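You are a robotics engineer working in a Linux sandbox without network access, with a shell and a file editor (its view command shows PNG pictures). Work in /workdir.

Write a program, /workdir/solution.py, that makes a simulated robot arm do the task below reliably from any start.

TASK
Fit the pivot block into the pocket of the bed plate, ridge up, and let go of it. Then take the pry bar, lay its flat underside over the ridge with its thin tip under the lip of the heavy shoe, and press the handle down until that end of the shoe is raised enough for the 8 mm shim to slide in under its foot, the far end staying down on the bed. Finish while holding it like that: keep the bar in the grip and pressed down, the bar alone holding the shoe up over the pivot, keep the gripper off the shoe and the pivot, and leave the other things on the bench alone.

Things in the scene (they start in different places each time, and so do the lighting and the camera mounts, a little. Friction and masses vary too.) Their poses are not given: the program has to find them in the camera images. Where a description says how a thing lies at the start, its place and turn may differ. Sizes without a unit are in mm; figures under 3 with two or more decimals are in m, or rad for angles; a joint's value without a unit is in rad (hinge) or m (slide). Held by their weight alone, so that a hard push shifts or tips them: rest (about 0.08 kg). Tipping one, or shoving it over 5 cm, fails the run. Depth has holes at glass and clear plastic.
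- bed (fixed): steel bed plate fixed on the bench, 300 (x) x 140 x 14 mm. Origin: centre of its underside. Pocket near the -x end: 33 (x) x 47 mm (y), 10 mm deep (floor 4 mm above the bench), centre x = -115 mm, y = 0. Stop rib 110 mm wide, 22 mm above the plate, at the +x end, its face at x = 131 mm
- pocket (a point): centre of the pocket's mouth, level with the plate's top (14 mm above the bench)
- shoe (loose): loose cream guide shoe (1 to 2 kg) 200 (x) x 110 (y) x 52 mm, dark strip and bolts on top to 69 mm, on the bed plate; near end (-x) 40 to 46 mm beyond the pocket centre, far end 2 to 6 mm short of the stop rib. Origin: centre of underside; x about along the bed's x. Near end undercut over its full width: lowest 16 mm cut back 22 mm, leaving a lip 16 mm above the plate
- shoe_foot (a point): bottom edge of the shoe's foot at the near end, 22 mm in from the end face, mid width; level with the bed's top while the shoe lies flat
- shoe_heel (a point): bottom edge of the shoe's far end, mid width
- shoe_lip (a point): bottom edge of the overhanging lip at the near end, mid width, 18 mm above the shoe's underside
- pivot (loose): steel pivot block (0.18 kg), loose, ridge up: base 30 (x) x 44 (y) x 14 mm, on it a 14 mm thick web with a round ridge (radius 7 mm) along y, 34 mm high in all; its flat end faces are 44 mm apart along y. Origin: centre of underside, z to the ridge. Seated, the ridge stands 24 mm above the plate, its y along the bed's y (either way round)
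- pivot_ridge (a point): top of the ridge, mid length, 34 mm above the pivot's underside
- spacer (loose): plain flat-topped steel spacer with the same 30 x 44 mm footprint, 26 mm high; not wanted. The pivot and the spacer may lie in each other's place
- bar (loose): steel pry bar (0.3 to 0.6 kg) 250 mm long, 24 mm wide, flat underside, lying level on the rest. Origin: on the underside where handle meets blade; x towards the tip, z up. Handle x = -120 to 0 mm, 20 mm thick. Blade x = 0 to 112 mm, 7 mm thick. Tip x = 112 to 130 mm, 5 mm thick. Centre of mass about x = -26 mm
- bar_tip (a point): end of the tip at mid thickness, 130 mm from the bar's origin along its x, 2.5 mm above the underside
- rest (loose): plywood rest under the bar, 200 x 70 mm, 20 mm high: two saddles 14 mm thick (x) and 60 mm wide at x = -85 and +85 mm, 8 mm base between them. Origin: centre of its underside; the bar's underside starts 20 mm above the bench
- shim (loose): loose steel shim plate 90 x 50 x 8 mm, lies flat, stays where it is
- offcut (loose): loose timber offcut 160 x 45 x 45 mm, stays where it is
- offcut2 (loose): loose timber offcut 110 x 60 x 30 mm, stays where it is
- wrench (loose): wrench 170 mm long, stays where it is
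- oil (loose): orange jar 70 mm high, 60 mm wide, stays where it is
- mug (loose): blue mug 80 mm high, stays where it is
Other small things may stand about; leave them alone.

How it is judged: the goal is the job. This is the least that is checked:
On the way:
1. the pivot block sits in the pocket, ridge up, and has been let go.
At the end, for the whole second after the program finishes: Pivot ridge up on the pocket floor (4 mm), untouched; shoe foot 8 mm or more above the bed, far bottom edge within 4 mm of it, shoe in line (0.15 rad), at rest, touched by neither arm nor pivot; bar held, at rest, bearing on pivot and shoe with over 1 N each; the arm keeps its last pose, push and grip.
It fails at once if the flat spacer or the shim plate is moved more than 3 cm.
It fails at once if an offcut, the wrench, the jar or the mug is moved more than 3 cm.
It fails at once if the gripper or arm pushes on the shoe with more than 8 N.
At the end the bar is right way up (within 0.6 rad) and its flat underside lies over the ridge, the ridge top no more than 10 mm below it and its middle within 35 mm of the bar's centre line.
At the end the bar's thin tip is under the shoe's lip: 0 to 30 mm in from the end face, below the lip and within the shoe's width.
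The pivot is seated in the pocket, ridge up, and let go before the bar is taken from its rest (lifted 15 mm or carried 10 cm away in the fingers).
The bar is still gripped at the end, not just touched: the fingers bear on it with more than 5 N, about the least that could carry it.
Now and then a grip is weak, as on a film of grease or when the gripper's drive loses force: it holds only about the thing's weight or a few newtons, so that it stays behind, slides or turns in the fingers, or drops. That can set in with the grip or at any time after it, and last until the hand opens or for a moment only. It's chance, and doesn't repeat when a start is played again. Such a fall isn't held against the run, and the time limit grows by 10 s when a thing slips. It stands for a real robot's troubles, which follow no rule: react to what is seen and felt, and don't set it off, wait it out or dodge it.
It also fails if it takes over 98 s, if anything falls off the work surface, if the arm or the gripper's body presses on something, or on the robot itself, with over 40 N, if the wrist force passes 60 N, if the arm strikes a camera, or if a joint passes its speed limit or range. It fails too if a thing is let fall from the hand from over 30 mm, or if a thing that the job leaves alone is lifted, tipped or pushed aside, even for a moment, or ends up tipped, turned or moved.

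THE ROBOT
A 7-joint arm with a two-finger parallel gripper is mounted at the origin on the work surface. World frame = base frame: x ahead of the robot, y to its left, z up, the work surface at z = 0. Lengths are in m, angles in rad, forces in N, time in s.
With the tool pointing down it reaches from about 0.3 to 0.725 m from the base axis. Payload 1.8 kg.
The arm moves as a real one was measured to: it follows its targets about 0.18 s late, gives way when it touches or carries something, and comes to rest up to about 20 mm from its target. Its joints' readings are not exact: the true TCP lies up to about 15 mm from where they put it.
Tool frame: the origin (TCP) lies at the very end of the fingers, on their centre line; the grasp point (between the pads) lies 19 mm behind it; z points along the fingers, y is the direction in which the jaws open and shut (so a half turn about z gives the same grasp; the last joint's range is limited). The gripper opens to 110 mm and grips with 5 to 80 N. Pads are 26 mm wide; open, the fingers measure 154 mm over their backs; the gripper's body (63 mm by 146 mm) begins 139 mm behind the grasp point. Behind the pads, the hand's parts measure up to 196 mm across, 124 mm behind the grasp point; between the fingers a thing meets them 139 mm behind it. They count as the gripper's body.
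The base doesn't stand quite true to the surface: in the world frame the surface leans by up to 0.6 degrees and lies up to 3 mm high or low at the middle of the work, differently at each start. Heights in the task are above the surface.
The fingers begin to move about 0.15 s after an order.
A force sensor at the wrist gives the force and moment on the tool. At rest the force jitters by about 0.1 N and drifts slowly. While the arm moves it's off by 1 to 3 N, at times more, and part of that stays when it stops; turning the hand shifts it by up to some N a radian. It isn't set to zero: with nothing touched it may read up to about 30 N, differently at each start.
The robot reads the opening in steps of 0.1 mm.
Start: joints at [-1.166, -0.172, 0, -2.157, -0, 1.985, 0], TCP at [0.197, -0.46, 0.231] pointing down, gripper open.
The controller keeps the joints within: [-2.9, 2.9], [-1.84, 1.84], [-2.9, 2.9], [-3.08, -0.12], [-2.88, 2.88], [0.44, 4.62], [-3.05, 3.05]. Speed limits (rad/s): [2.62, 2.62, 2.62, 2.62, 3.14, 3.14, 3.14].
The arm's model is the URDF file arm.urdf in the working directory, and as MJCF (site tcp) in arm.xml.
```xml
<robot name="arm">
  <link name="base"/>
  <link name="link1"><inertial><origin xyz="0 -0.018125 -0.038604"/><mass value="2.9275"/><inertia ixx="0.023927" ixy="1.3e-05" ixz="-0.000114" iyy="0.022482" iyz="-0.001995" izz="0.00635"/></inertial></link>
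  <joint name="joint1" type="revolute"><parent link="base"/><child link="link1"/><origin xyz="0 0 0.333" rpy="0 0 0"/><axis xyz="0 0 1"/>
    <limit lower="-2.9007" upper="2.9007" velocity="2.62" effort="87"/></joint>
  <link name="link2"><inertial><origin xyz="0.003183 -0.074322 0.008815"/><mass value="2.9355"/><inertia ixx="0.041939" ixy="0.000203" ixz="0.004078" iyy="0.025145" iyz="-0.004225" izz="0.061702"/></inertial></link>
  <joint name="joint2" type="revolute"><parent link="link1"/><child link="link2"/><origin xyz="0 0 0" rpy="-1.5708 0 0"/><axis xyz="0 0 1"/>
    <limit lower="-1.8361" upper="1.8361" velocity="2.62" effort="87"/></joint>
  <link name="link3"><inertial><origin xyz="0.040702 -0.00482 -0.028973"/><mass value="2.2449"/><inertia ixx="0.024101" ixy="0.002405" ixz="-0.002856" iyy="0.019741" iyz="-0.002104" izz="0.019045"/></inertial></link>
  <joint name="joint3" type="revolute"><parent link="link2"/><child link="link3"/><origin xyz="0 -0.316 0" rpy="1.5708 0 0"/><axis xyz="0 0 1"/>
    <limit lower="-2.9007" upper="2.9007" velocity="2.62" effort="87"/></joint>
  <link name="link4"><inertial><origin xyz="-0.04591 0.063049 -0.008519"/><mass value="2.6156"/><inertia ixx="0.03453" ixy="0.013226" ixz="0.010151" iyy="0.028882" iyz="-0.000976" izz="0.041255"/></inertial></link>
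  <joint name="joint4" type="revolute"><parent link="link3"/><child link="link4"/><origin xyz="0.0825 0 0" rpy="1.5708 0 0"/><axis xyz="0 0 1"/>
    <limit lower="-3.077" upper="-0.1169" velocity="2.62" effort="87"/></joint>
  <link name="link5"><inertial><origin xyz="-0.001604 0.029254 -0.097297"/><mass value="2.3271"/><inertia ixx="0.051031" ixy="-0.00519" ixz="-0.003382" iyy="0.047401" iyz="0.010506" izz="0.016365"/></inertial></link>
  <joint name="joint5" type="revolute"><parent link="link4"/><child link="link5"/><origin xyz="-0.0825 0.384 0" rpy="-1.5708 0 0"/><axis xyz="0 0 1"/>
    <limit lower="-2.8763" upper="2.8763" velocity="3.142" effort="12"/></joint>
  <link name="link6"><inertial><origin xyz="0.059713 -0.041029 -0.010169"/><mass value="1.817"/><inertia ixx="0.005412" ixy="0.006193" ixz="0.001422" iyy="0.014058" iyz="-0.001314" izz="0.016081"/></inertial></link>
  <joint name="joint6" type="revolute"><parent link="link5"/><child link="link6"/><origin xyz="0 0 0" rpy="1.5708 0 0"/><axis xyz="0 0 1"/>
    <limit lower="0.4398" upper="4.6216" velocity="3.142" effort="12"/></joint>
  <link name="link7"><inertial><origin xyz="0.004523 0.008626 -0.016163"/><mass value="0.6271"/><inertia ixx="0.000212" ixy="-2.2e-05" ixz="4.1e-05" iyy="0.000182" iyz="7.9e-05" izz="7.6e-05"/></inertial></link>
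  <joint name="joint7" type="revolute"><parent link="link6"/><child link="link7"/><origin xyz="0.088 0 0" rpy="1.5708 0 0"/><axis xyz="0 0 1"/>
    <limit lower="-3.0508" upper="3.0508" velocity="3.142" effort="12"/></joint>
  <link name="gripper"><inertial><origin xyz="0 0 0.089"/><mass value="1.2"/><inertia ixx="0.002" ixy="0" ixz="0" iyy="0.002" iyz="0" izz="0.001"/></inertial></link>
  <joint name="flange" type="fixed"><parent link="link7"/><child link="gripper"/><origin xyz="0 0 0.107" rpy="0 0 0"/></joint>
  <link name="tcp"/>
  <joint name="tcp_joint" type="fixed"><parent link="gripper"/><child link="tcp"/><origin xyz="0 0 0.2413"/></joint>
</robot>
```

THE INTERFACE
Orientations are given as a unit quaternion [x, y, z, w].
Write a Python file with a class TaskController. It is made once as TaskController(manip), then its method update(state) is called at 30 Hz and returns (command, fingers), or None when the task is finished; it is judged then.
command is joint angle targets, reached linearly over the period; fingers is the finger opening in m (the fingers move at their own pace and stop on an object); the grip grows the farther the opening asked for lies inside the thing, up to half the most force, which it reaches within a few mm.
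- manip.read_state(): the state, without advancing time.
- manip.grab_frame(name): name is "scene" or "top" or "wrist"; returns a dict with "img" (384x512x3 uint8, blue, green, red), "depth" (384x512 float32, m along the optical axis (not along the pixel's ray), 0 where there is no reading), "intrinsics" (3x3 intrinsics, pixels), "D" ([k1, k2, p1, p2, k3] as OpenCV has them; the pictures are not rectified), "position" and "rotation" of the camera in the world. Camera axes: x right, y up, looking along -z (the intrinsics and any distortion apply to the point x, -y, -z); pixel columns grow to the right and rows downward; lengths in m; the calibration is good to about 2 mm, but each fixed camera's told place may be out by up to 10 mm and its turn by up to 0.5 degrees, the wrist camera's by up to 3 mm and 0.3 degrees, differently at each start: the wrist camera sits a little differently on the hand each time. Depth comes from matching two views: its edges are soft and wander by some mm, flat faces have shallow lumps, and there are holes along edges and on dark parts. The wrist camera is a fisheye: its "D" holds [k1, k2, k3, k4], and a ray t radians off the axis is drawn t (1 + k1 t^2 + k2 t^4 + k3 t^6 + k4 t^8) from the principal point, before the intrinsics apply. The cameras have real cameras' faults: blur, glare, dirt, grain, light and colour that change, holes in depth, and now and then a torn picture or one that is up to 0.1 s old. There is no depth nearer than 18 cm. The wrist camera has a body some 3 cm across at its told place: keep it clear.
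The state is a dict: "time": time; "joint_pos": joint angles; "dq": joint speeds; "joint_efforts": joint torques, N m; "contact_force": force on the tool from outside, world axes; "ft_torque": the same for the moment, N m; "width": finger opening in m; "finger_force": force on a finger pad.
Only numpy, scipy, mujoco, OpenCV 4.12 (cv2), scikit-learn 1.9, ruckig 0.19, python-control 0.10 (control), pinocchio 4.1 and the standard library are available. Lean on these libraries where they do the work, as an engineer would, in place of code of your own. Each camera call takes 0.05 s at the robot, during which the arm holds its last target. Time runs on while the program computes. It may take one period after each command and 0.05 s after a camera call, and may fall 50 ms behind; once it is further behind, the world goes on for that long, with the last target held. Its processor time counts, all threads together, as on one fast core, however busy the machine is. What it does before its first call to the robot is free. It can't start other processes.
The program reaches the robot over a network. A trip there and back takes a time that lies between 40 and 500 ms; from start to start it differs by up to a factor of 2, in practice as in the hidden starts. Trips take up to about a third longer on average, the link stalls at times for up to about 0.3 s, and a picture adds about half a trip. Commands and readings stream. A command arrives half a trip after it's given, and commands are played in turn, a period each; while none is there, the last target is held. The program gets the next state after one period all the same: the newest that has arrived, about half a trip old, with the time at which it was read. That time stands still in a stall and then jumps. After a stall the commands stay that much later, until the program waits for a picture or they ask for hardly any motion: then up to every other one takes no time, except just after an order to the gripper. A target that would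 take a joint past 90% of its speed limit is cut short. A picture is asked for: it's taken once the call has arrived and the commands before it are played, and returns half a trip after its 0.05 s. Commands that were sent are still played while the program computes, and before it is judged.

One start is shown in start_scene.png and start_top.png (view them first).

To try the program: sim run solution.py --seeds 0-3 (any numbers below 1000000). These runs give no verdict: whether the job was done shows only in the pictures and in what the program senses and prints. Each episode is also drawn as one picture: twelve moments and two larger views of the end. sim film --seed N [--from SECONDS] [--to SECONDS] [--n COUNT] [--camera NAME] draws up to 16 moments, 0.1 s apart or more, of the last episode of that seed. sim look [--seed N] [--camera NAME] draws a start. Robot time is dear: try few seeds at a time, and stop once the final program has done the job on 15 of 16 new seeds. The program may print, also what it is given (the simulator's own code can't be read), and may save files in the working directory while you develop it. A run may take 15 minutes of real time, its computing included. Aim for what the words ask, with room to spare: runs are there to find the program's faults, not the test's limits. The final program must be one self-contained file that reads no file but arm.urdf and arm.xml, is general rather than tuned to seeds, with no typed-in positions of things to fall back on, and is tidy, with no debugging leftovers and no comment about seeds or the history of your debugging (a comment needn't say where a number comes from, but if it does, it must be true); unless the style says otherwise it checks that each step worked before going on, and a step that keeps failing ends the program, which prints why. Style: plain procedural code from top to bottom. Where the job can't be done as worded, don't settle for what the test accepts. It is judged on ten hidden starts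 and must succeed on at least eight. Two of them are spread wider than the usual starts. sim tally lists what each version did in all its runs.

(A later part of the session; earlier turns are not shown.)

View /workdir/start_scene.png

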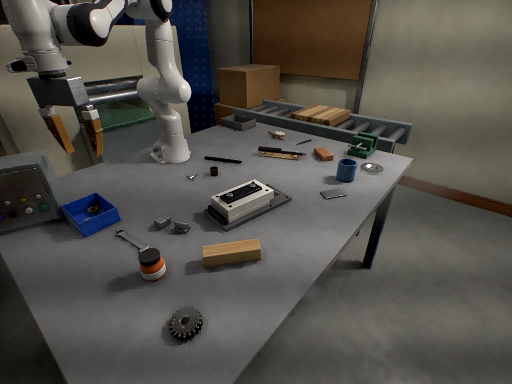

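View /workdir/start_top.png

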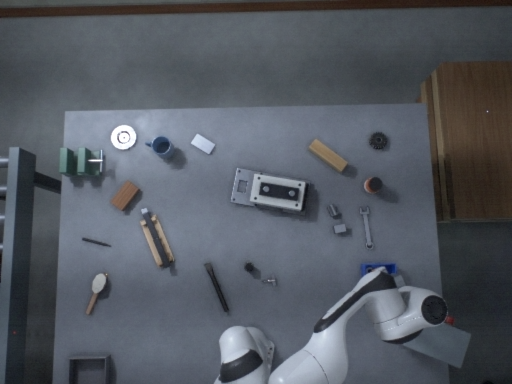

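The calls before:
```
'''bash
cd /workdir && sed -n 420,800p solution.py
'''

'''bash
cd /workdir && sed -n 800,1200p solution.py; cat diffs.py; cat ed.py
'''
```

```text
    scene.fixture = {name: pose(*shift) @ T for name, T in scene.fixture.items()}


def measure_fixture(view, scene, others):
    """Find the bed and the shoe on it afresh. Returns whether they are in the view."""
    x, y, _, yaw = coords(scene.fixture["bed"])[:4]
    group = {"bed": pose(), "shoe": pose(SHOE_X, 0, PLATE_TOP)}
    bed = search(view, group, np.array([x, y]), 0.06, yaw + np.arange(-12, 13, 2) * DEG)[0][1]

    def placed(p):
        return {**others, "bed": bed @ pose(POCKET_X + p[0], p[1], 0, p[2]) @ pose(-POCKET_X),
                "shoe": bed @ pose(SHOE_X - 0.1 + p[3], p[4], PLATE_TOP, p[5]) @ pose(0.1)}

    layout, agreement = refine(view, placed, list(group), [5 * MM, 5 * MM, 0.04] * 2)
    if agreement < 0.6:
        return False
    if not scene.fixture_measured:
        shift_survey(scene, (layout["shoe"] - scene.fixture["shoe"])[:2, 3])
    scene.fixture, scene.fixture_measured = {name: layout[name] for name in group}, True
    return True


def track_fixture(view, scene, others):
    """Follow the drift of the arm's readings by refitting the fixture as one piece."""
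    layout = track(view, {**scene.fixture, **others}, list(scene.fixture))
    if layout:
        scene.fixture = {name: layout[name] for name in scene.fixture}


def clear_height(scene, path, margin):
    """A height that passes over everything within margin of the bench points in path."""
    near = KDTree(np.reshape(path, (-1, 2))).query(scene.obstacles[:, :2])[0] < margin
    return np.max(scene.obstacles[near, 2], initial=0.035) + 0.015


# ---------------------------------------------------------------- the arm

ARM = mujoco.MjModel.from_xml_path("arm.xml")
ARM_DATA = mujoco.MjData(ARM)


def kinematics(q):
    """The TCP's pose in the base frame and its Jacobian."""
    ARM_DATA.qpos[:] = q
    mujoco.mj_fwdPosition(ARM, ARM_DATA)
    T, J = np.eye(4), np.zeros((6, 7))
    T[:3, :3], T[:3, 3] = ARM_DATA.site("tcp").xmat.reshape(3, 3), ARM_DATA.site("tcp").xpos
    mujoco.mj_jacSite(ARM, ARM_DATA, J[:3], J[3:], ARM.site("tcp").id)
    return T, J


def joints_for(T, q):
    """Joint angles near q that put the TCP at T, leaving the third joint where it is."""
    for _ in range(8):
        now, J = kinematics(q)
        error = np.r_[T[:3, 3] - now[:3, 3], Rotation.from_matrix(T[:3, :3] @ now[:3, :3].T).as_rotvec()]
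        if np.abs(error).max() < 1e-6:
            break
        J[:, 2] = 0
        q = q + np.linalg.lstsq(J, error, rcond=1e-4)[0]
    margin = np.minimum(q - ARM.jnt_range[:, 0], ARM.jnt_range[:, 1] - q).min()
    if np.abs(error).max() > MM or margin < 0.05 or q[3] > STRAIGHT_ELBOW:
        raise Failure(f"the hand cannot reach {T[:3, 3].round(3)}")
    return q


def servo(q):
    """The servo's stiffness and damping, the arm's inertia and the TCP's Jacobian at q."""
    J = kinematics(q)[1]
    flange, inertia = np.zeros((6, 7)), np.zeros((7, 7))
    mujoco.mj_jacBody(ARM, ARM_DATA, flange[:3], flange[3:], ARM.body("gripper").id)
    mujoco.mj_fullM(ARM, ARM_DATA, inertia)
    return (JOINT_SPRING + flange.T @ FLANGE_SPRING @ flange, JOINT_DAMPER + flange.T @ FLANGE_DAMPER @ flange,
            inertia, J)


def tick(robot, q, dither=True):
    """One period of following the joint reference q; raises Retry on a lost hold or a hard push.

    The target leads q by the torque for damping, inertia, friction, load and push. Slow joints
    also get a dither as strong as their friction, so that they creep home instead of sticking.
    """
    speed = (q - robot.q) * RATE
    stiffness, damping, inertia, J = servo(q)
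    fast = np.tanh(np.abs(speed) / 0.04)
    robot.ticks += 1
    shake = (1 if robot.ticks % 4 < 2 else -1) * dither
    torque = (robot.trim + damping @ speed + inertia @ (speed - robot.speed) * RATE
              + FRICTION * ((0.6 + 0.35 * fast) * np.tanh(speed / 0.003) + (1 - fast) * shake)
              + J.T @ (robot.push + [0, 0, robot.load, 0, 0, 0]))
    robot.q, robot.speed = q, speed
    yield q + np.linalg.solve(stiffness, torque), robot.fingers
    lost = robot.held and robot.state["width"] < robot.held - PAD_GIVE
    force = np.linalg.norm(robot.state["contact_force"] - robot.free_force)
    robot.strain = robot.strain + 1 if force > FORCE_LIMIT else min(robot.strain + 1, 0)
    if lost or robot.strain > 2:
        robot.speed, robot.push = np.zeros(7), np.zeros(6)
        if lost:
            robot.held, robot.load = 0.0, 0.0
            robot.let_go_at = levelled(kinematics(robot.state["joint_pos"])[0], *robot.level)
            raise Retry("it left the fingers")
        robot.q, robot.strain = np.array(robot.state["joint_pos"]), -2 * RATE
        raise Retry(f"the hand met {force:.0f} N")


def hold(robot, seconds, dither=True):
    for _ in range(round(seconds * RATE)):
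        yield from tick(robot, robot.q, dither)


def tool_target(robot):
    """Where the TCP is meant to be just now, in the bench frame."""
    return levelled(kinematics(robot.q)[0], *robot.level)


def follow(robot, path, seconds, load=None, push=None):
    """Run smoothly along path(0..1), blending to a new load and push (a wrench at the TCP)."""
    turn, lift = robot.level
    loads = robot.load, robot.load if load is None else load
    pushes = robot.push, np.zeros(6) if push is None else push
    for u in np.linspace(0, 1, round(seconds * RATE) + 1)[1:]:
        u = u ** 3 * (10 - 15 * u + 6 * u * u)
        robot.load = (1 - u) * loads[0] + u * loads[1]
        robot.push = (1 - u) * pushes[0] + u * pushes[1]
        yield from tick(robot, joints_for(levelled(path(u), turn.T, -lift), robot.q))


def path_through(poses):
    """A smooth path(0..1) through tool poses, and its length with turns counted as distance."""
    points = np.array([coords(T @ DOWN) for T in poses])
    azimuth = np.arctan2(points[:, 1], points[:, 0])
    points[:, 3] = azimuth + wrap(points[:, 3] - azimuth)
    legs = np.linalg.norm(np.diff(points, axis=0) * [1, 1, 1, 0.22, 0.3, 0.3], axis=1)
    knots = np.r_[0, np.cumsum(np.sqrt(legs + 1e-6))]
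    spline = PchipInterpolator(knots / knots[-1], points)
    return lambda u: pose(*spline(u)) @ DOWN, legs.sum()


def joint_path(robot, path, steps=24):
    """Joint angles at even steps along a path that starts where the arm is."""
    turn, lift = robot.level
    joints = [robot.q]
    for u in np.linspace(0, 1, steps + 1)[1:]:
        joints.append(joints_for(levelled(path(u), turn.T, -lift), joints[-1]))
    return np.array(joints)


def move(robot, *targets, speed=0.4, load=None, push=None):
    """Move the TCP through the target poses without stopping, slowly enough for every joint."""
    path, length = path_through([tool_target(robot), *targets])
    steps = np.diff(joint_path(robot, path), axis=0)
    seconds = max(0.35, 1.875 * length / speed, 2.4 * np.sqrt(length * len(targets)),
                  1.875 * np.abs(steps).max() * len(steps) / JOINT_SPEED)
    yield from follow(robot, path, seconds, load, push)


def within_easy_reach(robot, T):
    """Whether the arm gets to T with its elbow and its wrist still well bent."""
    try:
        q = joint_path(robot, path_through([tool_target(robot), T])[0])[-1]
    except Failure:
        return False
    return q[3] < EASY_ELBOW and q[5] < EASY_WRIST


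def rise(robot, height, load=None):
    """Move straight up until the TCP is at least at the given height."""
    T = tool_target(robot)
    T[2, 3] = max(T[2, 3], height)
    yield from move(robot, T, speed=0.2, load=load)


def look(robot, settle=0.3, touching=False):
    """Come to rest and return a wrist view. Unless touching something, learn the servo's trim."""
    yield from hold(robot, settle)
    for _ in range(ATTEMPTS):
        yield from hold(robot, 1 / RATE, dither=False)
        frame = robot.manip.grab_frame("wrist")
        robot.state = robot.manip.read_state()
        tool = camera_pose(frame) @ inv(robot.told_mount)
        offset = None if robot.held else finger_offset(frame, robot.told_mount, robot.state["width"])
        if offset is not None:
            robot.offsets.append(offset)
        mount = pose(y=-np.median(robot.offsets or [0])) @ robot.told_mount
        view = wrist_view(frame, tool, mount, robot.state["width"])
        if view:
            break
    else:
        raise Failure("the wrist camera does not show the bench")
    robot.level = view.level
    view.force = np.array(robot.state["contact_force"])
    if not touching:
        q = np.array(robot.state["joint_pos"])
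        robot.trim = robot.trim + 0.7 * servo(q)[0] @ np.clip(robot.q - q, -0.02, 0.02)
        robot.q, robot.free_force = q, view.force
    return view


def check_grip(robot, least):
    if robot.state["finger_force"] < least:
        raise Retry(f"the grip is only {robot.state['finger_force']:.0f} N")


def grip(robot, width):
    """Close gently on a thing of the given width; raises Retry unless it is held firmly."""
    for robot.fingers in np.linspace(robot.fingers, width - 2 * PAD_GIVE, 14):
        yield from hold(robot, 1 / RATE)
    for _ in range(2 * RATE):
        yield from hold(robot, 1 / RATE)
        if robot.state["finger_force"] > FIRM_GRIP:
            break
    yield from hold(robot, 0.2)
    check_grip(robot, FIRM_GRIP)
    if abs(robot.state["width"] - width) > PAD_GIVE:
        raise Retry(f"the fingers stopped at {robot.state['width'] / MM:.0f} mm")
    robot.held = width


def release(robot, opening):
    """Open the fingers, taking load and push off the arm as they let go."""
    T = tool_target(robot)
    if robot.held:
        robot.let_go_at = T
    robot.held, robot.fingers = 0.0, opening
    yield from follow(robot, lambda u: T, 0.4, load=0.0)
    for _ in range(2 * RATE):
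        if robot.state["width"] > opening - 4 * MM:
            return
        yield from hold(robot, 1 / RATE)
    raise Failure("the fingers do not open")


def in_hand(view, name, grasp, others):
    """The held part's pose in the tool frame, allowing for a slide or turn between the pads."""
    pads = pose(z=-0.012)
    size, sideways = (0.1, 2 * MM) if name == "bar" else (0.03, 0.01 * MM)
    for turn in np.array([0, 1, -1, 2, -2, 3, -3, 4, -4]) * 0.012 / size:
        def placed(p):
            slip = pads @ pose(p[0], p[1], p[2], p[3], p[4] + turn) @ inv(pads)
            return {**others, name: view.tool @ slip @ grasp}

        layout, agreement = refine(view, placed, [name], [4 * MM, sideways, 4 * MM, sideways / size, 4 * MM / size])
        if agreement > 0.7:
            return inv(view.tool) @ layout[name]
    raise Retry("it is not seen in the fingers")


def put_back(robot, place):
    """Take the held part over everything to the pose it came from and lower it there."""
    hand = place @ inv(robot.grasp)
    if np.linalg.norm((hand - tool_target(robot))[:2, 3]) > 0.02:
        yield from rise(robot, 0.14)
        yield from move(robot, pose(z=0.14 - hand[2, 3]) @ hand, speed=0.3)
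    yield from move(robot, pose(z=0.015) @ hand, hand, speed=0.15)
    yield from hold(robot, 0.2)


def report(robot, text):
    print(f"{robot.state['time']:5.1f} s  {text}")


# ---------------------------------------------------------------- seating the pivot

def pocket_pose(scene):
    """The pose of a pivot seated in the middle of the pocket."""
    return scene.fixture["bed"] @ pose(POCKET_X, 0, POCKET_FLOOR)


def find_pivot(robot, scene, places):
    """Look at the given bench points in turn until the pivot is seen ridge up."""
    for place in places:
        robot.fingers = 0.11
        yield from move(robot, pose(*place, 0.13, coords(scene.fixture["bed"])[3]) @ pose(-0.03) @ DOWN, speed=0.5)
        view = yield from look(robot, 0.15)
        by_pocket = np.linalg.norm(place - pocket_pose(scene)[:2, 3]) < 0.13
        ground = scene.fixture if by_pocket and measure_fixture(view, scene, {}) else {}
        pivot = locate(view, "pivot", place, 0.24, np.arange(0, 180, 15) * DEG, [pose(), pose(z=PLATE_TOP)], ground)
        if pivot is not None and pivot[2, 2] > np.cos(35 * DEG):
            facing = abs(wrap(coords(pivot)[3] - 0.75 * coords(scene.fixture["bed"])[3])) < np.pi / 2
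            return pivot if facing else pivot @ pose(yaw=np.pi)
    raise Failure("the pivot is nowhere to be seen ridge up")


def pivot_grip(pivot):
    """The tool pose in the pivot's frame. If the pivot lies tilted, the hand leans half as far."""
    pitch, roll = coords(pivot)[4:]
    return pose(z=24 * MM, pitch=-pitch / 2, roll=-roll) @ pose(z=-8 * MM) @ DOWN


def pick_pivot(robot, scene, pivot):
    """Grip the pivot by its end faces and lift it a little."""
    robot.fingers = PIVOT_OPENING
    yield from move(robot, *(pose(z=height) @ pivot @ pivot_grip(pivot) for height in (0.08, 0.04)))
    view = yield from look(robot)
    pivot = refit(view, "pivot", pivot, scene.fixture if scene.fixture_measured else {})
    if pivot is None:
        raise Retry("it is not where it was seen")
    if pivot[2, 2] > np.cos(6 * DEG):
        web = apply(pivot, [0, 0, 0.02])
        pivot = pose(*(web - [0, 0, 0.02]), coords(pivot)[3])
    hand = pivot_grip(pivot)
    yield from move(robot, pose(z=0.025) @ pivot @ hand, pivot @ hand, speed=0.12)
    yield from hold(robot, 0.15)
    yield from grip(robot, PIVOT_WIDTH)
    robot.grasp = inv(hand)
    yield from move(robot, pose(z=0.02) @ pivot @ hand, speed=0.1, load=PIVOT_WEIGHT)


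def watch_pivot(robot, view, ground):
    """Measure the pivot in the fingers; raises Retry if it can no longer be seated from this grip."""
    grasp = in_hand(view, "pivot", robot.grasp, ground)
    if abs(coords(inv(robot.grasp) @ grasp)[4]) < 5 * DEG:  # smaller turns are noise: fit the slide alone
        held = view.tool @ robot.grasp
        layout, _ = refine(view, lambda p: {**ground, "pivot": held @ pose(p[0], 0, p[1])}, ["pivot"], [4 * MM] * 2)
        grasp = inv(view.tool) @ layout["pivot"]
    robot.grasp = grasp
    tcp = inv(robot.grasp)[:3, 3]
    if -robot.grasp[2, 2] < np.cos(20 * DEG) or not 11 * MM < tcp[2] < 28 * MM or abs(tcp[0]) > 12 * MM:
        raise Retry("it has shifted too far in the fingers")
    return view.tool @ robot.grasp


def carry_pivot(robot, scene):
    """Carry the pivot round the shoe, no higher than need be, to just short of the pocket."""
    bed = scene.fixture["bed"]
    here = apply(inv(bed), tool_target(robot)[:3, 3])[:2]
    aside = 0.15 * np.sign(inv(bed)[1, 3])
    route = [here]
    if here[0] > POCKET_X + 0.03:
        if here[1] / aside < 0.8:
            route.append([here[0], 0.8 * aside])
        route += [[min(here[0] - 0.03, 0.1), aside], [POCKET_X - 0.02, aside]]
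    route.append([POCKET_X - 0.035, 0])
    route = apply(bed, np.c_[route, np.zeros(len(route))])[:, :2]
    route[1:, 0] = np.maximum(route[1:, 0], NEAREST_X)
    height = clear_height(scene, np.linspace(route[:-1], route[1:], 20), 0.06)
    yaws = np.linspace(coords(tool_target(robot) @ DOWN)[3], coords(bed)[3], len(route))
    poses = [pose(*xy, height, yaw) @ inv(robot.grasp) for xy, yaw in zip(route, yaws)]
    yield from rise(robot, poses[0][2, 3])
    yield from move(robot, *poses[1:], speed=0.35)


def insert_pivot(robot, scene):
    """Line the held pivot up over the pocket and lower it in. Returns once it is on the floor."""
    for _ in range(ATTEMPTS):
        view = yield from look(robot)
        if measure_fixture(view, scene, {"pivot": view.tool @ robot.grasp}):
            break
    else:
        raise Failure("the wrist camera does not show the pocket")
    watch_pivot(robot, view, scene.fixture)
    press = np.array([0, 0, -1.5, 0, 0, 0])
    for _ in range(2):
        for _ in range(ATTEMPTS):
            hover = pose(z=15 * MM) @ pocket_pose(scene) @ inv(robot.grasp)
            drop = tool_target(robot)[2, 3] - hover[2, 3]
            via = [pose(z=0.8 * drop) @ hover] if drop > 0.02 else []
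            yield from move(robot, *via, hover, speed=0.15)
            view = yield from look(robot, 0.5)
            pivot = watch_pivot(robot, view, scene.fixture)
            track_fixture(view, scene, {"pivot": pivot})
            if np.abs((inv(pocket_pose(scene)) @ pivot)[:2, 3]).max() < 0.9 * MM:
                break
        seat = pocket_pose(scene) @ inv(robot.grasp)
        yield from move(robot, pose(z=12 * MM) @ seat, seat, speed=0.025, push=press)
        view = yield from look(robot, touching=True)
        if (view.tool @ robot.grasp)[2, 3] > POCKET_FLOOR + 3 * MM:
            report(robot, "the pivot is caught on the rim; feeling for the pocket")

            def spiral(u):
                radius, angle = 7 * MM * np.sin(np.pi * u), 8 * np.pi * u
                return pose(radius * np.cos(angle), radius * np.sin(angle), 7 * MM) @ seat

            yield from move(robot, spiral(0), push=press)
            yield from follow(robot, spiral, 3.5, push=press)
            yield from move(robot, seat, push=2 * press)
            view = yield from look(robot, touching=True)
        robot.grasp = in_hand(view, "pivot", robot.grasp, scene.fixture)
        if (view.tool @ robot.grasp)[2, 3] < POCKET_FLOOR + 3 * MM:
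            return
        yield from move(robot, pose(z=18 * MM) @ seat)
```

```text
        yield from move(robot, pose(z=18 * MM) @ seat)
    raise Retry("it does not go into the pocket")


def confirm_seated(robot, scene):
    """Back away from the pocket and check that the pivot stands free on its floor."""
    yield from rise(robot, 0.095)
    robot.fingers = 0.11
    yield from move(robot, pocket_pose(scene) @ pose(-0.04, 0, 0.1) @ DOWN, speed=0.25)
    view = yield from look(robot, 0.15)
    if not measure_fixture(view, scene, {"pivot": pocket_pose(scene)}):
        raise Retry("the pocket is not seen")
    seat = pocket_pose(scene)
    pivot = refit(view, "pivot", seat, scene.fixture)
    if pivot is None:
        raise Retry("it is not seen in the pocket")
    error = coords(inv(seat) @ pivot)
    if np.any(np.abs(error) > [5 * MM, 5 * MM, 2.5 * MM, 0.2, 0.2, 0.1]):
        raise Retry("it does not sit on the pocket's floor")
    scene.fixture["pivot"] = seat @ pose(*np.clip(error[:2], -1.5 * MM, 1.5 * MM))
    report(robot, f"pivot seated and let go, {error[2] / MM:+.1f} mm from the pocket's floor")


def seat_pivot(robot, scene):
    """Get the pivot into the pocket and let go of it, starting over from where it lies if need be."""
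    pivot = home = yield from find_pivot(robot, scene, scene.blocks)
    shift = min(pivot[:2, 3] - scene.blocks, key=np.linalg.norm)
    if np.linalg.norm(shift) < 0.05 and not scene.fixture_measured:
        shift_survey(scene, shift)
    for _ in range(ATTEMPTS):
        robot.let_go_at = pivot
        try:
            if np.linalg.norm((pivot - pocket_pose(scene))[:3, 3]) > 3.5 * MM:
                yield from pick_pivot(robot, scene, pivot)
                view = yield from look(robot, 0.15)
                watch_pivot(robot, view, scene.fixture if scene.fixture_measured else {})
                check_grip(robot, FIRM_GRIP)
                report(robot, "pivot picked up")
                yield from carry_pivot(robot, scene)
                yield from insert_pivot(robot, scene)
                yield from release(robot, PIVOT_OPENING)
            yield from confirm_seated(robot, scene)
            return
        except Retry as why:
            report(robot, f"pivot: {why}")
        if robot.held:
            with suppress(Retry):
                yield from put_back(robot, home)
        yield from release(robot, PIVOT_OPENING)
        yield from rise(robot, 0.12)
        pivot = yield from find_pivot(robot, scene, [T[:2, 3] for T in (robot.let_go_at, pocket_pose(scene), home)])
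    raise Failure("the pivot could not be seated")


# ---------------------------------------------------------------- levering the shoe

# Ways the bar may lie: on its rest, flat on the bench, propped at either end, or rolled sideways.
BAR_RESTS = [pose(z=REST_TOP), pose(), pose(z=0.013, pitch=6 * DEG), pose(z=0.013, pitch=-6 * DEG),
             pose(z=0.025, pitch=-12 * DEG), pose(z=0.04, pitch=4 * DEG), pose(z=0.06, pitch=18 * DEG),
             *(pose(z=0.022, pitch=pitch * DEG, roll=roll * DEG) for pitch in (-5, 3) for roll in (-90, -45, 45, 90))]


def ridge_frame(scene):
    """On the ridge's axis at mid length, x along the bed."""
    return pose(*apply(scene.fixture["pivot"], [0, 0, RIDGE_AXIS_Z]), coords(scene.fixture["bed"])[3])


def bar_over_ridge(scene, slope, reach, gap=0.0):
    """The bar's pose when it dips by slope, gap above the ridge, with its tip reach beyond it.

    It crosses the ridge at the scene's slant and offset, its underside flat on the ridge's length.
    """
    crossing = ridge_frame(scene) @ pose(pitch=slope) @ pose(0, scene.offset, RIDGE_RADIUS + gap, scene.slant)
    return crossing @ pose(reach / np.cos(scene.slant) - TIP_X)


def look_behind_pivot(robot, scene):
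    """Look at the bench where the handle will come down. Returns the points on things there."""
    x, y, _ = apply(ridge_frame(scene), [-0.13, 0, 0])
    radius = np.clip(np.hypot(x, y) - 0.09, NEAREST_X, 0.64)
    yield from move(robot, pose(yaw=np.arctan2(y, x)) @ pose(radius, 0, 0.16, -0.4) @ DOWN, speed=0.5)
    view = yield from look(robot, 0.15)
    fixture = track(view, scene.fixture, list(scene.fixture)) or scene.fixture
    points = view.points[view.points[:, 2] > 0.015][::2]
    solid = KDTree(points).query(points, k=[8])[0][:, 0] < 5 * MM
    return apply(scene.fixture["bed"] @ inv(fixture["bed"]), points[solid])


def handle_clearance(scene, points):
    """The least sideways distance from the points to the pressed-down handle and the fingers on it."""
    x, y, z = apply(inv(bar_over_ridge(scene, 0.0, 0.055)), points).T
    up = np.maximum(z, 0)
    to_handle = np.hypot(np.maximum(-0.125 - x, 0), np.maximum(np.abs(y) - BAR_WIDTH / 2, 0))
    to_fingers = np.hypot(np.maximum(np.maximum(-0.05 - 0.4 * up - x, x), 0),
                          np.maximum(np.abs(y) - 0.015 - 0.45 * up, 0))
    return np.min(np.minimum(to_handle, to_fingers)[z > -0.014], initial=np.inf)


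def choose_crossing(robot, scene, points):
    """Set how the bar crosses the ridge: as square as neighbouring things and the arm's reach allow."""
    ridge = apply(inv(ridge_frame(scene)), points)
    points = points[(ridge[:, 0] < -0.03) & (np.hypot(ridge[:, 0], ridge[:, 1]) < 0.25)]
    options = []
    for scene.slant in np.arange(-30, 31, 3) * DEG:
        for scene.offset in (-8 * MM, 0.0, 8 * MM):
            room = min(handle_clearance(scene, points), 20 * MM)
            options.append((room - 0.02 * abs(scene.slant) - 0.2 * abs(scene.offset), room, scene.slant, scene.offset))
    upright_hand = pose(-0.021, pitch=-GRIP_TILTS[-1]) @ DOWN
    for _, room, scene.slant, scene.offset in sorted(options, reverse=True):
        if room > 4 * MM and within_easy_reach(robot, bar_over_ridge(scene, -2 * DEG, 0.055) @ upright_hand):
            report(robot, f"the bar will cross the ridge at a slant of {scene.slant / DEG:.0f} degrees, "
                          f"at least {room / MM:.0f} mm clear of other things")
            return
    raise Failure("there is no room within reach to press the handle down")


def tip_in_shoe(shoe, bar):
    """The top edge of the bar's tip: in from the shoe's end face, off its middle, over its underside."""
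    return apply(inv(shoe) @ bar, [TIP_X, 0, 5 * MM]) + [0.1, 0, 0]


def tip_at_shoe(scene, bar):
    depth, aside, height = tip_in_shoe(scene.fixture["shoe"], bar)
    return -6 * MM < depth < 0.04 and abs(aside) < 0.07 and height < 0.05


def find_bar(robot, scene, guesses, rests):
    """Look for the bar near each guessed pose in turn. Returns its pose and the view it is in."""
    robot.fingers = 0.11
    for guess in guesses:
        x, y, _, yaw = coords(guess)[:4]
        yield from move(robot, pose(x, y, 0.14, yaw) @ pose(-0.02) @ DOWN, speed=0.5)
        view = yield from look(robot, 0.15)
        view.cell = 4 * MM
        bar = locate(view, "bar", np.array([x, y]), 0.14, yaw + np.arange(-60, 61, 3) * DEG, rests, scene.fixture)
        if bar is not None:
            return bar, view
    raise Failure("the bar is not to be seen lying upright or on its side")


def swept_by(start, end, grasp):
    """Points along the held bar at even steps of a move from one tool pose to another."""
    path, length = path_through([start, end])[0], np.linspace([-0.12, 0, 0], [TIP_X, 0, 0], 24)
    return np.array([apply(path(u) @ grasp, length) for u in np.linspace(0, 1, 15)])


def roll_upright(robot, scene, bar, view):
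    """Tip a bar that lies on its side past its balance, so that it settles on its underside.

    It is first swung to point away from the base, where the wrist can lean sideways freely.
    """
    side = np.sign(bar[2, 1])
    bar = bar @ pose(z=0.01, roll=side * np.pi / 2 - coords(bar)[5]) @ pose(z=-0.01)
    edge = pose(*coords(bar)[:5]) @ pose(-0.026, 0, -BAR_WIDTH / 2)
    hand = pose(0, -side * 0.01, 0.011) @ DOWN
    x, y, _, yaw = coords(edge)[:4]
    azimuth = np.arctan2(y, x)
    swung = pose(x, y, 0, azimuth + np.clip(wrap(yaw - azimuth), -0.4, 0.4))
    swept = swept_by(edge @ hand, swung @ hand, inv(edge @ hand) @ bar)[..., :2]
    ground = view.points[np.abs(apply(inv(edge), view.points)[:, 1]) > 0.03]
    swung[2, 3] = np.max(ground[KDTree(swept[-1]).query(ground[:, :2])[0] < 0.015, 2], initial=0) + 3 * MM
    if swung[2, 3] > 0.03 or clear_height(scene, apply(swung, [0, side * 0.17, 0])[:2], 0.06) > 0.06 + swung[2, 3]:
        raise Failure("the bar lies on its side with no room to turn it over")
    robot.fingers = 0.042
    yield from move(robot, pose(z=0.04) @ edge @ hand, speed=0.3)
    yield from look(robot)
    yield from move(robot, edge @ hand, speed=0.1)
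    yield from grip(robot, 0.02)
    height = clear_height(scene, swept, 0.04) + 0.011
    yield from rise(robot, height, load=BAR_WEIGHT)
    yield from move(robot, pose(z=height - 0.011 - swung[2, 3]) @ swung @ hand)
    yield from move(robot, swung @ pose(z=5 * MM, roll=-side * 56 * DEG) @ hand, speed=0.3)
    yield from hold(robot, 0.2)
    yield from release(robot, 0.034)
    yield from move(robot, tool_target(robot) @ pose(z=-0.03), pose(z=0.09) @ swung @ hand, speed=0.3)
    return swung @ pose(0.026)


def unrolled(bar):
    """The bar's pose once upright jaws have squared it about the middle of its handle."""
    return bar @ pose(z=0.01, roll=-coords(bar)[5]) @ pose(z=-0.01)


def bar_grip(robot, scene, bar, view):
    """The tool pose in the bar's frame: near its centre of mass, as deep as the ground allows."""
    bar = unrolled(bar)
    points = apply(inv(bar), view.points)
    beside = points[np.abs(np.abs(points[:, 1]) - 0.024) < 0.007]
    options = []
    for x in (-0.021, -0.035, -0.05, -0.065):
        under_fingers = beside[np.abs(beside[:, 0] - x) < 0.018, 2]
        depth = max(-2 * MM, np.percentile(np.r_[under_fingers, -0.02], 85) + 5 * MM)
        options.append((depth - 0.2 * x, x, depth))
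    _, x, depth = min(options)
    if depth > 13 * MM:
        raise Failure("there is no room for the fingers beside the bar's handle")
    for tilt in GRIP_TILTS:
        hand = pose(x, 0, depth, pitch=-tilt) @ DOWN
        if all(within_easy_reach(robot, T @ hand) for T in (bar, bar_over_ridge(scene, -2 * DEG, 0.055))):
            break
    return hand


def watch_bar(robot, view, scene):
    """Measure the bar in the fingers; raises Retry if it has slipped since it was picked up."""
    robot.grasp = in_hand(view, "bar", robot.grasp, scene.fixture)
    slip = coords(scene.bar_hand @ robot.grasp @ pose(*scene.bar_hand[:3, 3])) - np.r_[scene.bar_hand[:3, 3], 0, 0, 0]
    if abs(slip[0]) > 15 * MM or abs(slip[2]) > 9 * MM or abs(slip[4]) > 10 * DEG:
        raise Retry("it has shifted too far in the fingers")
    return view.tool @ robot.grasp


def withdraw(robot, scene):
    """If the tip is at the shoe, let the shoe down and draw the bar back out."""
    tool, ridge = tool_target(robot), ridge_frame(scene)
    if not tip_at_shoe(scene, tool @ robot.grasp):
        return
    depth, _, height = tip_in_shoe(scene.fixture["shoe"], tool @ robot.grasp)
    if depth > 0 and height > LIP_Z - 3 * MM:
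        turn = (height - LIP_Z + 3 * MM) / (0.043 + depth)
        yield from follow(robot, lambda u: ridge @ pose(pitch=u * turn) @ inv(ridge) @ tool, 0.6 + 3 * turn,
                          load=BAR_WEIGHT)
    bar = tool_target(robot) @ robot.grasp
    yield from move(robot, bar @ pose(-depth - 0.02, 0, 2 * MM) @ inv(robot.grasp), speed=0.06, load=BAR_WEIGHT)


def pick_bar(robot, scene, bar, view):
    """Grip the bar's handle and lift it clear."""
    hand = scene.bar_hand = bar_grip(robot, scene, bar, view)
    robot.fingers = BAR_OPENING
    yield from move(robot, pose(z=0.035) @ unrolled(bar) @ hand, speed=0.3)
    view = yield from look(robot)
    scene.empty_force = view.force
    bar = refit(view, "bar", bar, scene.fixture)
    if bar is None:
        raise Retry("it is not where it was seen")
    if np.linalg.norm(tip_in_shoe(scene.fixture["shoe"], bar)) < 0.07:
        track_fixture(view, scene, {"bar": bar})
    bar = unrolled(bar)
    yield from move(robot, pose(z=0.022) @ bar @ hand, bar @ hand, speed=0.12)
    yield from hold(robot, 0.2)
    yield from grip(robot, BAR_WIDTH)
    robot.grasp = inv(hand)
    yield from withdraw(robot, scene)
    yield from move(robot, pose(z=0.022) @ tool_target(robot), speed=0.1, load=BAR_WEIGHT)
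    view = yield from look(robot, 0.15)
    watch_bar(robot, view, scene)
    check_grip(robot, FIRM_GRIP)


def carry_bar(robot, scene, slope):
    """Swing the bar into line with the bed, low and as level as reach allows, then dip its tip."""
    start = tool_target(robot)
    for dip in np.linspace(0, slope, 4):
        end = bar_over_ridge(scene, dip, -0.02, 0.015) @ inv(robot.grasp)
        if within_easy_reach(robot, end):
            break
    swept = swept_by(start, end, robot.grasp)
    under_fingers = swept[:, 7:11, :2]
    height = max(clear_height(scene, swept[..., :2], 0.035), clear_height(scene, under_fingers, 0.055))
    yield from rise(robot, start[2, 3] + height - swept[0, :, 2].min())
    yield from move(robot, pose(z=height - swept[-1, :, 2].min()) @ end, speed=0.22)
    yield from move(robot, bar_over_ridge(scene, slope, 0.01, 0.02) @ inv(robot.grasp), speed=0.25)


def slide_under_lip(robot, scene):
    """Bring the bar over the ridge and slide its tip under the lip. Returns its slope and reach."""
    skew = BAR_WIDTH / 2 * abs(np.sin(scene.slant))  # how far a slanted tip's corner leads its middle
    wanted, gap = TIP_DEPTH - skew / 2, 1.5 * MM
    end_face = apply(inv(ridge_frame(scene)) @ scene.fixture["shoe"], [-0.1, 0, 0])[0]
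    ahead = end_face + wanted
    slope = np.arctan(24.5 * MM / (ahead + skew))  # the tip ends about 2 mm over the plate
    reach = (ahead - (RIDGE_RADIUS + gap) * np.sin(slope)) / np.cos(slope)

    def hand(back, gap):
        return bar_over_ridge(scene, slope, reach - back, gap) @ inv(robot.grasp)

    yield from carry_bar(robot, scene, slope)
    view = yield from look(robot)
    track_fixture(view, scene, {"bar": watch_bar(robot, view, scene)})
    for _ in range(ATTEMPTS - 1):
        yield from move(robot, hand(0.023 + skew / 2, 2 * gap), speed=0.1)
        view = yield from look(robot, 0.4)
        track_fixture(view, scene, {"bar": watch_bar(robot, view, scene)})
        scene.bar_weight = np.clip(scene.empty_force[2] - view.force[2], 3, 6)
        yield from move(robot, hand(0.02 + skew / 2, gap), hand(0, gap), speed=0.04)
        view = yield from look(robot, touching=True)
        bar = watch_bar(robot, view, scene)
        track_fixture(view, scene, {"bar": bar})
        depth, _, height = tip_in_shoe(scene.fixture["shoe"], bar)
        report(robot, f"tip {depth / MM:.1f} mm under the lip")
        if depth > wanted - 4 * MM and height < LIP_Z:
            return slope, reach
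    raise Retry("its tip does not go under the lip")


def measure_lever(robot, view, scene):
    """What the view and the wrist force say about the bar, the ridge and the tipped shoe."""
    robot.grasp = in_hand(view, "bar", robot.grasp, scene.fixture)
    bar = view.tool @ robot.grasp

    def tipped(angle, x=0.0, y=0.0):
        return scene.fixture["shoe"] @ pose(0.1 + x, y, pitch=angle) @ pose(-0.1)

    depth, _, height = tip_in_shoe(scene.fixture["shoe"], bar)
    expected = max(0.0, (height - LIP_Z) / (0.2 - depth))
    layout = track(view, {**scene.fixture, "bar": bar, "shoe": tipped(expected)}, ["bed", "pivot", "shoe"])
    if layout:
        shift = layout["bed"] @ inv(scene.fixture["bed"])
        scene.fixture = {name: shift @ T for name, T in scene.fixture.items()}
    layout, agreement = max((refine(view, lambda p: {**scene.fixture, "bar": bar, "shoe": tipped(angle + p[0], *p[1:])},
                                    ["shoe"], [0.03, 3 * MM, 3 * MM]) for angle in (expected, 0.0)),
                            key=lambda fit: fit[1])
    if agreement < 0.5:
        raise Retry("the shoe is not seen ahead of it")
    ridge = apply(inv(bar), ridge_frame(scene)[:3, 3])
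    return SimpleNamespace(
        lift=apply(layout["shoe"], [-0.078, 0, 0])[2] - PLATE_TOP, depth=tip_in_shoe(layout["shoe"], bar)[0],
        aside=ridge[1], gap=-ridge[2] - RIDGE_RADIUS, pressing=view.force[2] - scene.empty_force[2])


def press_handle(robot, scene, slope, reach):
    """Roll the bar over the ridge until the shoe's foot is up and stays up."""
    goal, press = -0.5 * DEG, scene.bar_weight + 2.5
    for attempt in range(ATTEMPTS + 1):
        def rolled(u):
            turn = u * (slope - goal)
            return bar_over_ridge(scene, slope - turn, reach + RIDGE_RADIUS * turn) @ inv(robot.grasp)

        ridge, force = ridge_frame(scene), np.array([0, 0, -press])
        push = np.r_[force, np.cross(ridge[:3, 3] - rolled(1)[:3, 3], force) - SHOE_MOMENT * ridge[:3, 1]]
        yield from move(robot, rolled(0), speed=0.05, push=robot.push if robot.push.any() else 0.6 * push)
        yield from follow(robot, rolled, 0.5 + 4 * abs(slope - goal), push=push)
        view = yield from look(robot, 0.4, touching=True)
        lever = measure_lever(robot, view, scene)
        report(robot, f"foot {lever.lift / MM:.1f} mm up, tip {lever.depth / MM:.1f} mm in, "
                      f"bar {lever.gap / MM:+.1f} mm from the ridge, hand pressing {lever.pressing:.1f} N, "
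                      f"grip {robot.state['finger_force']:.0f} N")
        check_grip(robot, LEAST_GRIP)
        if not 4 * MM < lever.depth < 26 * MM or abs(lever.aside) > 18 * MM:
            raise Retry("it has slid out of place")
        # A heavy bar outweighs a light shoe, and a grip that lets it turn can then add no force.
        least_press = 0.0 if attempt < 2 else 1.5 - scene.bar_weight
        if abs(lever.lift - FOOT_LIFT) < 3 * MM and lever.gap < 2 * MM and lever.pressing > least_press:
            if (yield from stays_put(robot)):
                return
        slope, reach = goal, reach + RIDGE_RADIUS * (slope - goal)
        goal -= np.clip((FOOT_LIFT - lever.lift) / reach, -0.1, 0.1)
        press += np.clip(1.5 - lever.pressing, 0, 1.5) * (attempt < 2)
    raise Retry("the shoe does not come to rest at the right height")


def stays_put(robot):
    """Whether hand, grip and force stay as they are while the arm keeps its last target."""
    before = robot.manip.read_state()
    yield from hold(robot, 0.6, dither=False)
    check_grip(robot, LEAST_GRIP)
    moved = kinematics(robot.state["joint_pos"])[0] - kinematics(before["joint_pos"])[0]
    return (np.linalg.norm(moved[:3, 3]) < MM and abs(robot.state["finger_force"] - before["finger_force"]) < 5
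            and np.linalg.norm(np.subtract(robot.state["contact_force"], before["contact_force"])) < 1.5)


def let_go_of_bar(robot, scene):
    """Leave the bar where it is safe: lying over the ridge if it already does, else on its rest."""
    if robot.held and robot.grasp is not None:
        bar = tool_target(robot) @ robot.grasp
        if not (tip_at_shoe(scene, bar) and coords(bar)[4] < 8 * DEG):
            with suppress(Retry):
                yield from withdraw(robot, scene)
                yield from put_back(robot, scene.bar_home)
    yield from release(robot, BAR_OPENING)
    yield from rise(robot, 0.14)


def lever_shoe(robot, scene):
    """Lift the shoe's end with the bar, starting over from where the bar lies if need be."""
    points = yield from look_behind_pivot(robot, scene)
    bar, view = yield from find_bar(robot, scene, [scene.bar_home, scene.bar_home @ pose(0.03)], BAR_RESTS[:1])
    scene.bar_home = unrolled(bar)
    points = obstacles_among(points, scene.bar_home)
    scene.obstacles = np.vstack([scene.obstacles, points])
    choose_crossing(robot, scene, points)
    for _ in range(ATTEMPTS + 1):
        robot.grasp = None
        try:
            if abs(coords(bar)[5]) > 45 * DEG:
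                report(robot, "the bar lies on its side; turning it over")
                bar = yield from roll_upright(robot, scene, bar, view)
            else:
                yield from pick_bar(robot, scene, bar, view)
                report(robot, "bar picked up")
                slope, reach = yield from slide_under_lip(robot, scene)
                yield from press_handle(robot, scene, slope, reach)
                return
        except Retry as why:
            report(robot, f"bar: {why}")
            yield from let_go_of_bar(robot, scene)
        last = bar if robot.grasp is None else robot.let_go_at @ robot.grasp
        bar, view = yield from find_bar(robot, scene, [last, last @ pose(0.05), scene.bar_home], BAR_RESTS)
    raise Failure("the shoe could not be levered up")

import sys,subprocess,cv2,numpy as np,re
out=[]
txt=open(sys.argv[1]).read()
for s,T in re.findall(r'seed (\d+): ran \(([\d.]+) s',txt):
    p=subprocess.run(['sim','film','--seed',s,'--from','0','--to',str(float(T)-.1),'--n','2','--camera','scene'],capture_output=True,text=True).stdout.split()[-1]
    im=cv2.imread(p); w=im.shape[1]//2; a,b=im[:,:w],im[:,w:2*w]
    ga,gb=(cv2.cvtColor(x,cv2.COLOR_BGR2GRAY).astype('f4') for x in (a,b))
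    o=np.clip(np.dstack([ga,ga,gb*ga[330:].mean()/gb[330:].mean()])*1.3,0,255).astype('u1')[140:360,110:480]; o=cv2.resize(o,None,fx=1.7,fy=1.7,interpolation=cv2.INTER_CUBIC); cv2.putText(o,s,(5,25),0,.9,(0,255,0),2); out.append(o)
while len(out)%3: out.append(out[0]*0)
cv2.imwrite('m.png',np.vstack([np.hstack(out[i:i+3]) for i in range(0,len(out),3)]))
s=open('solution.py').read()
def rep(a,b):
    global s
    assert s.count(a)==1,a
    s=s.replace(a,b)
def between(a,b,new):
    global s
    i=s.index(a); j=s.index(b,i); s=s[:i]+new+s[j:]
def save(): open('solution.py','w').write(s)
```

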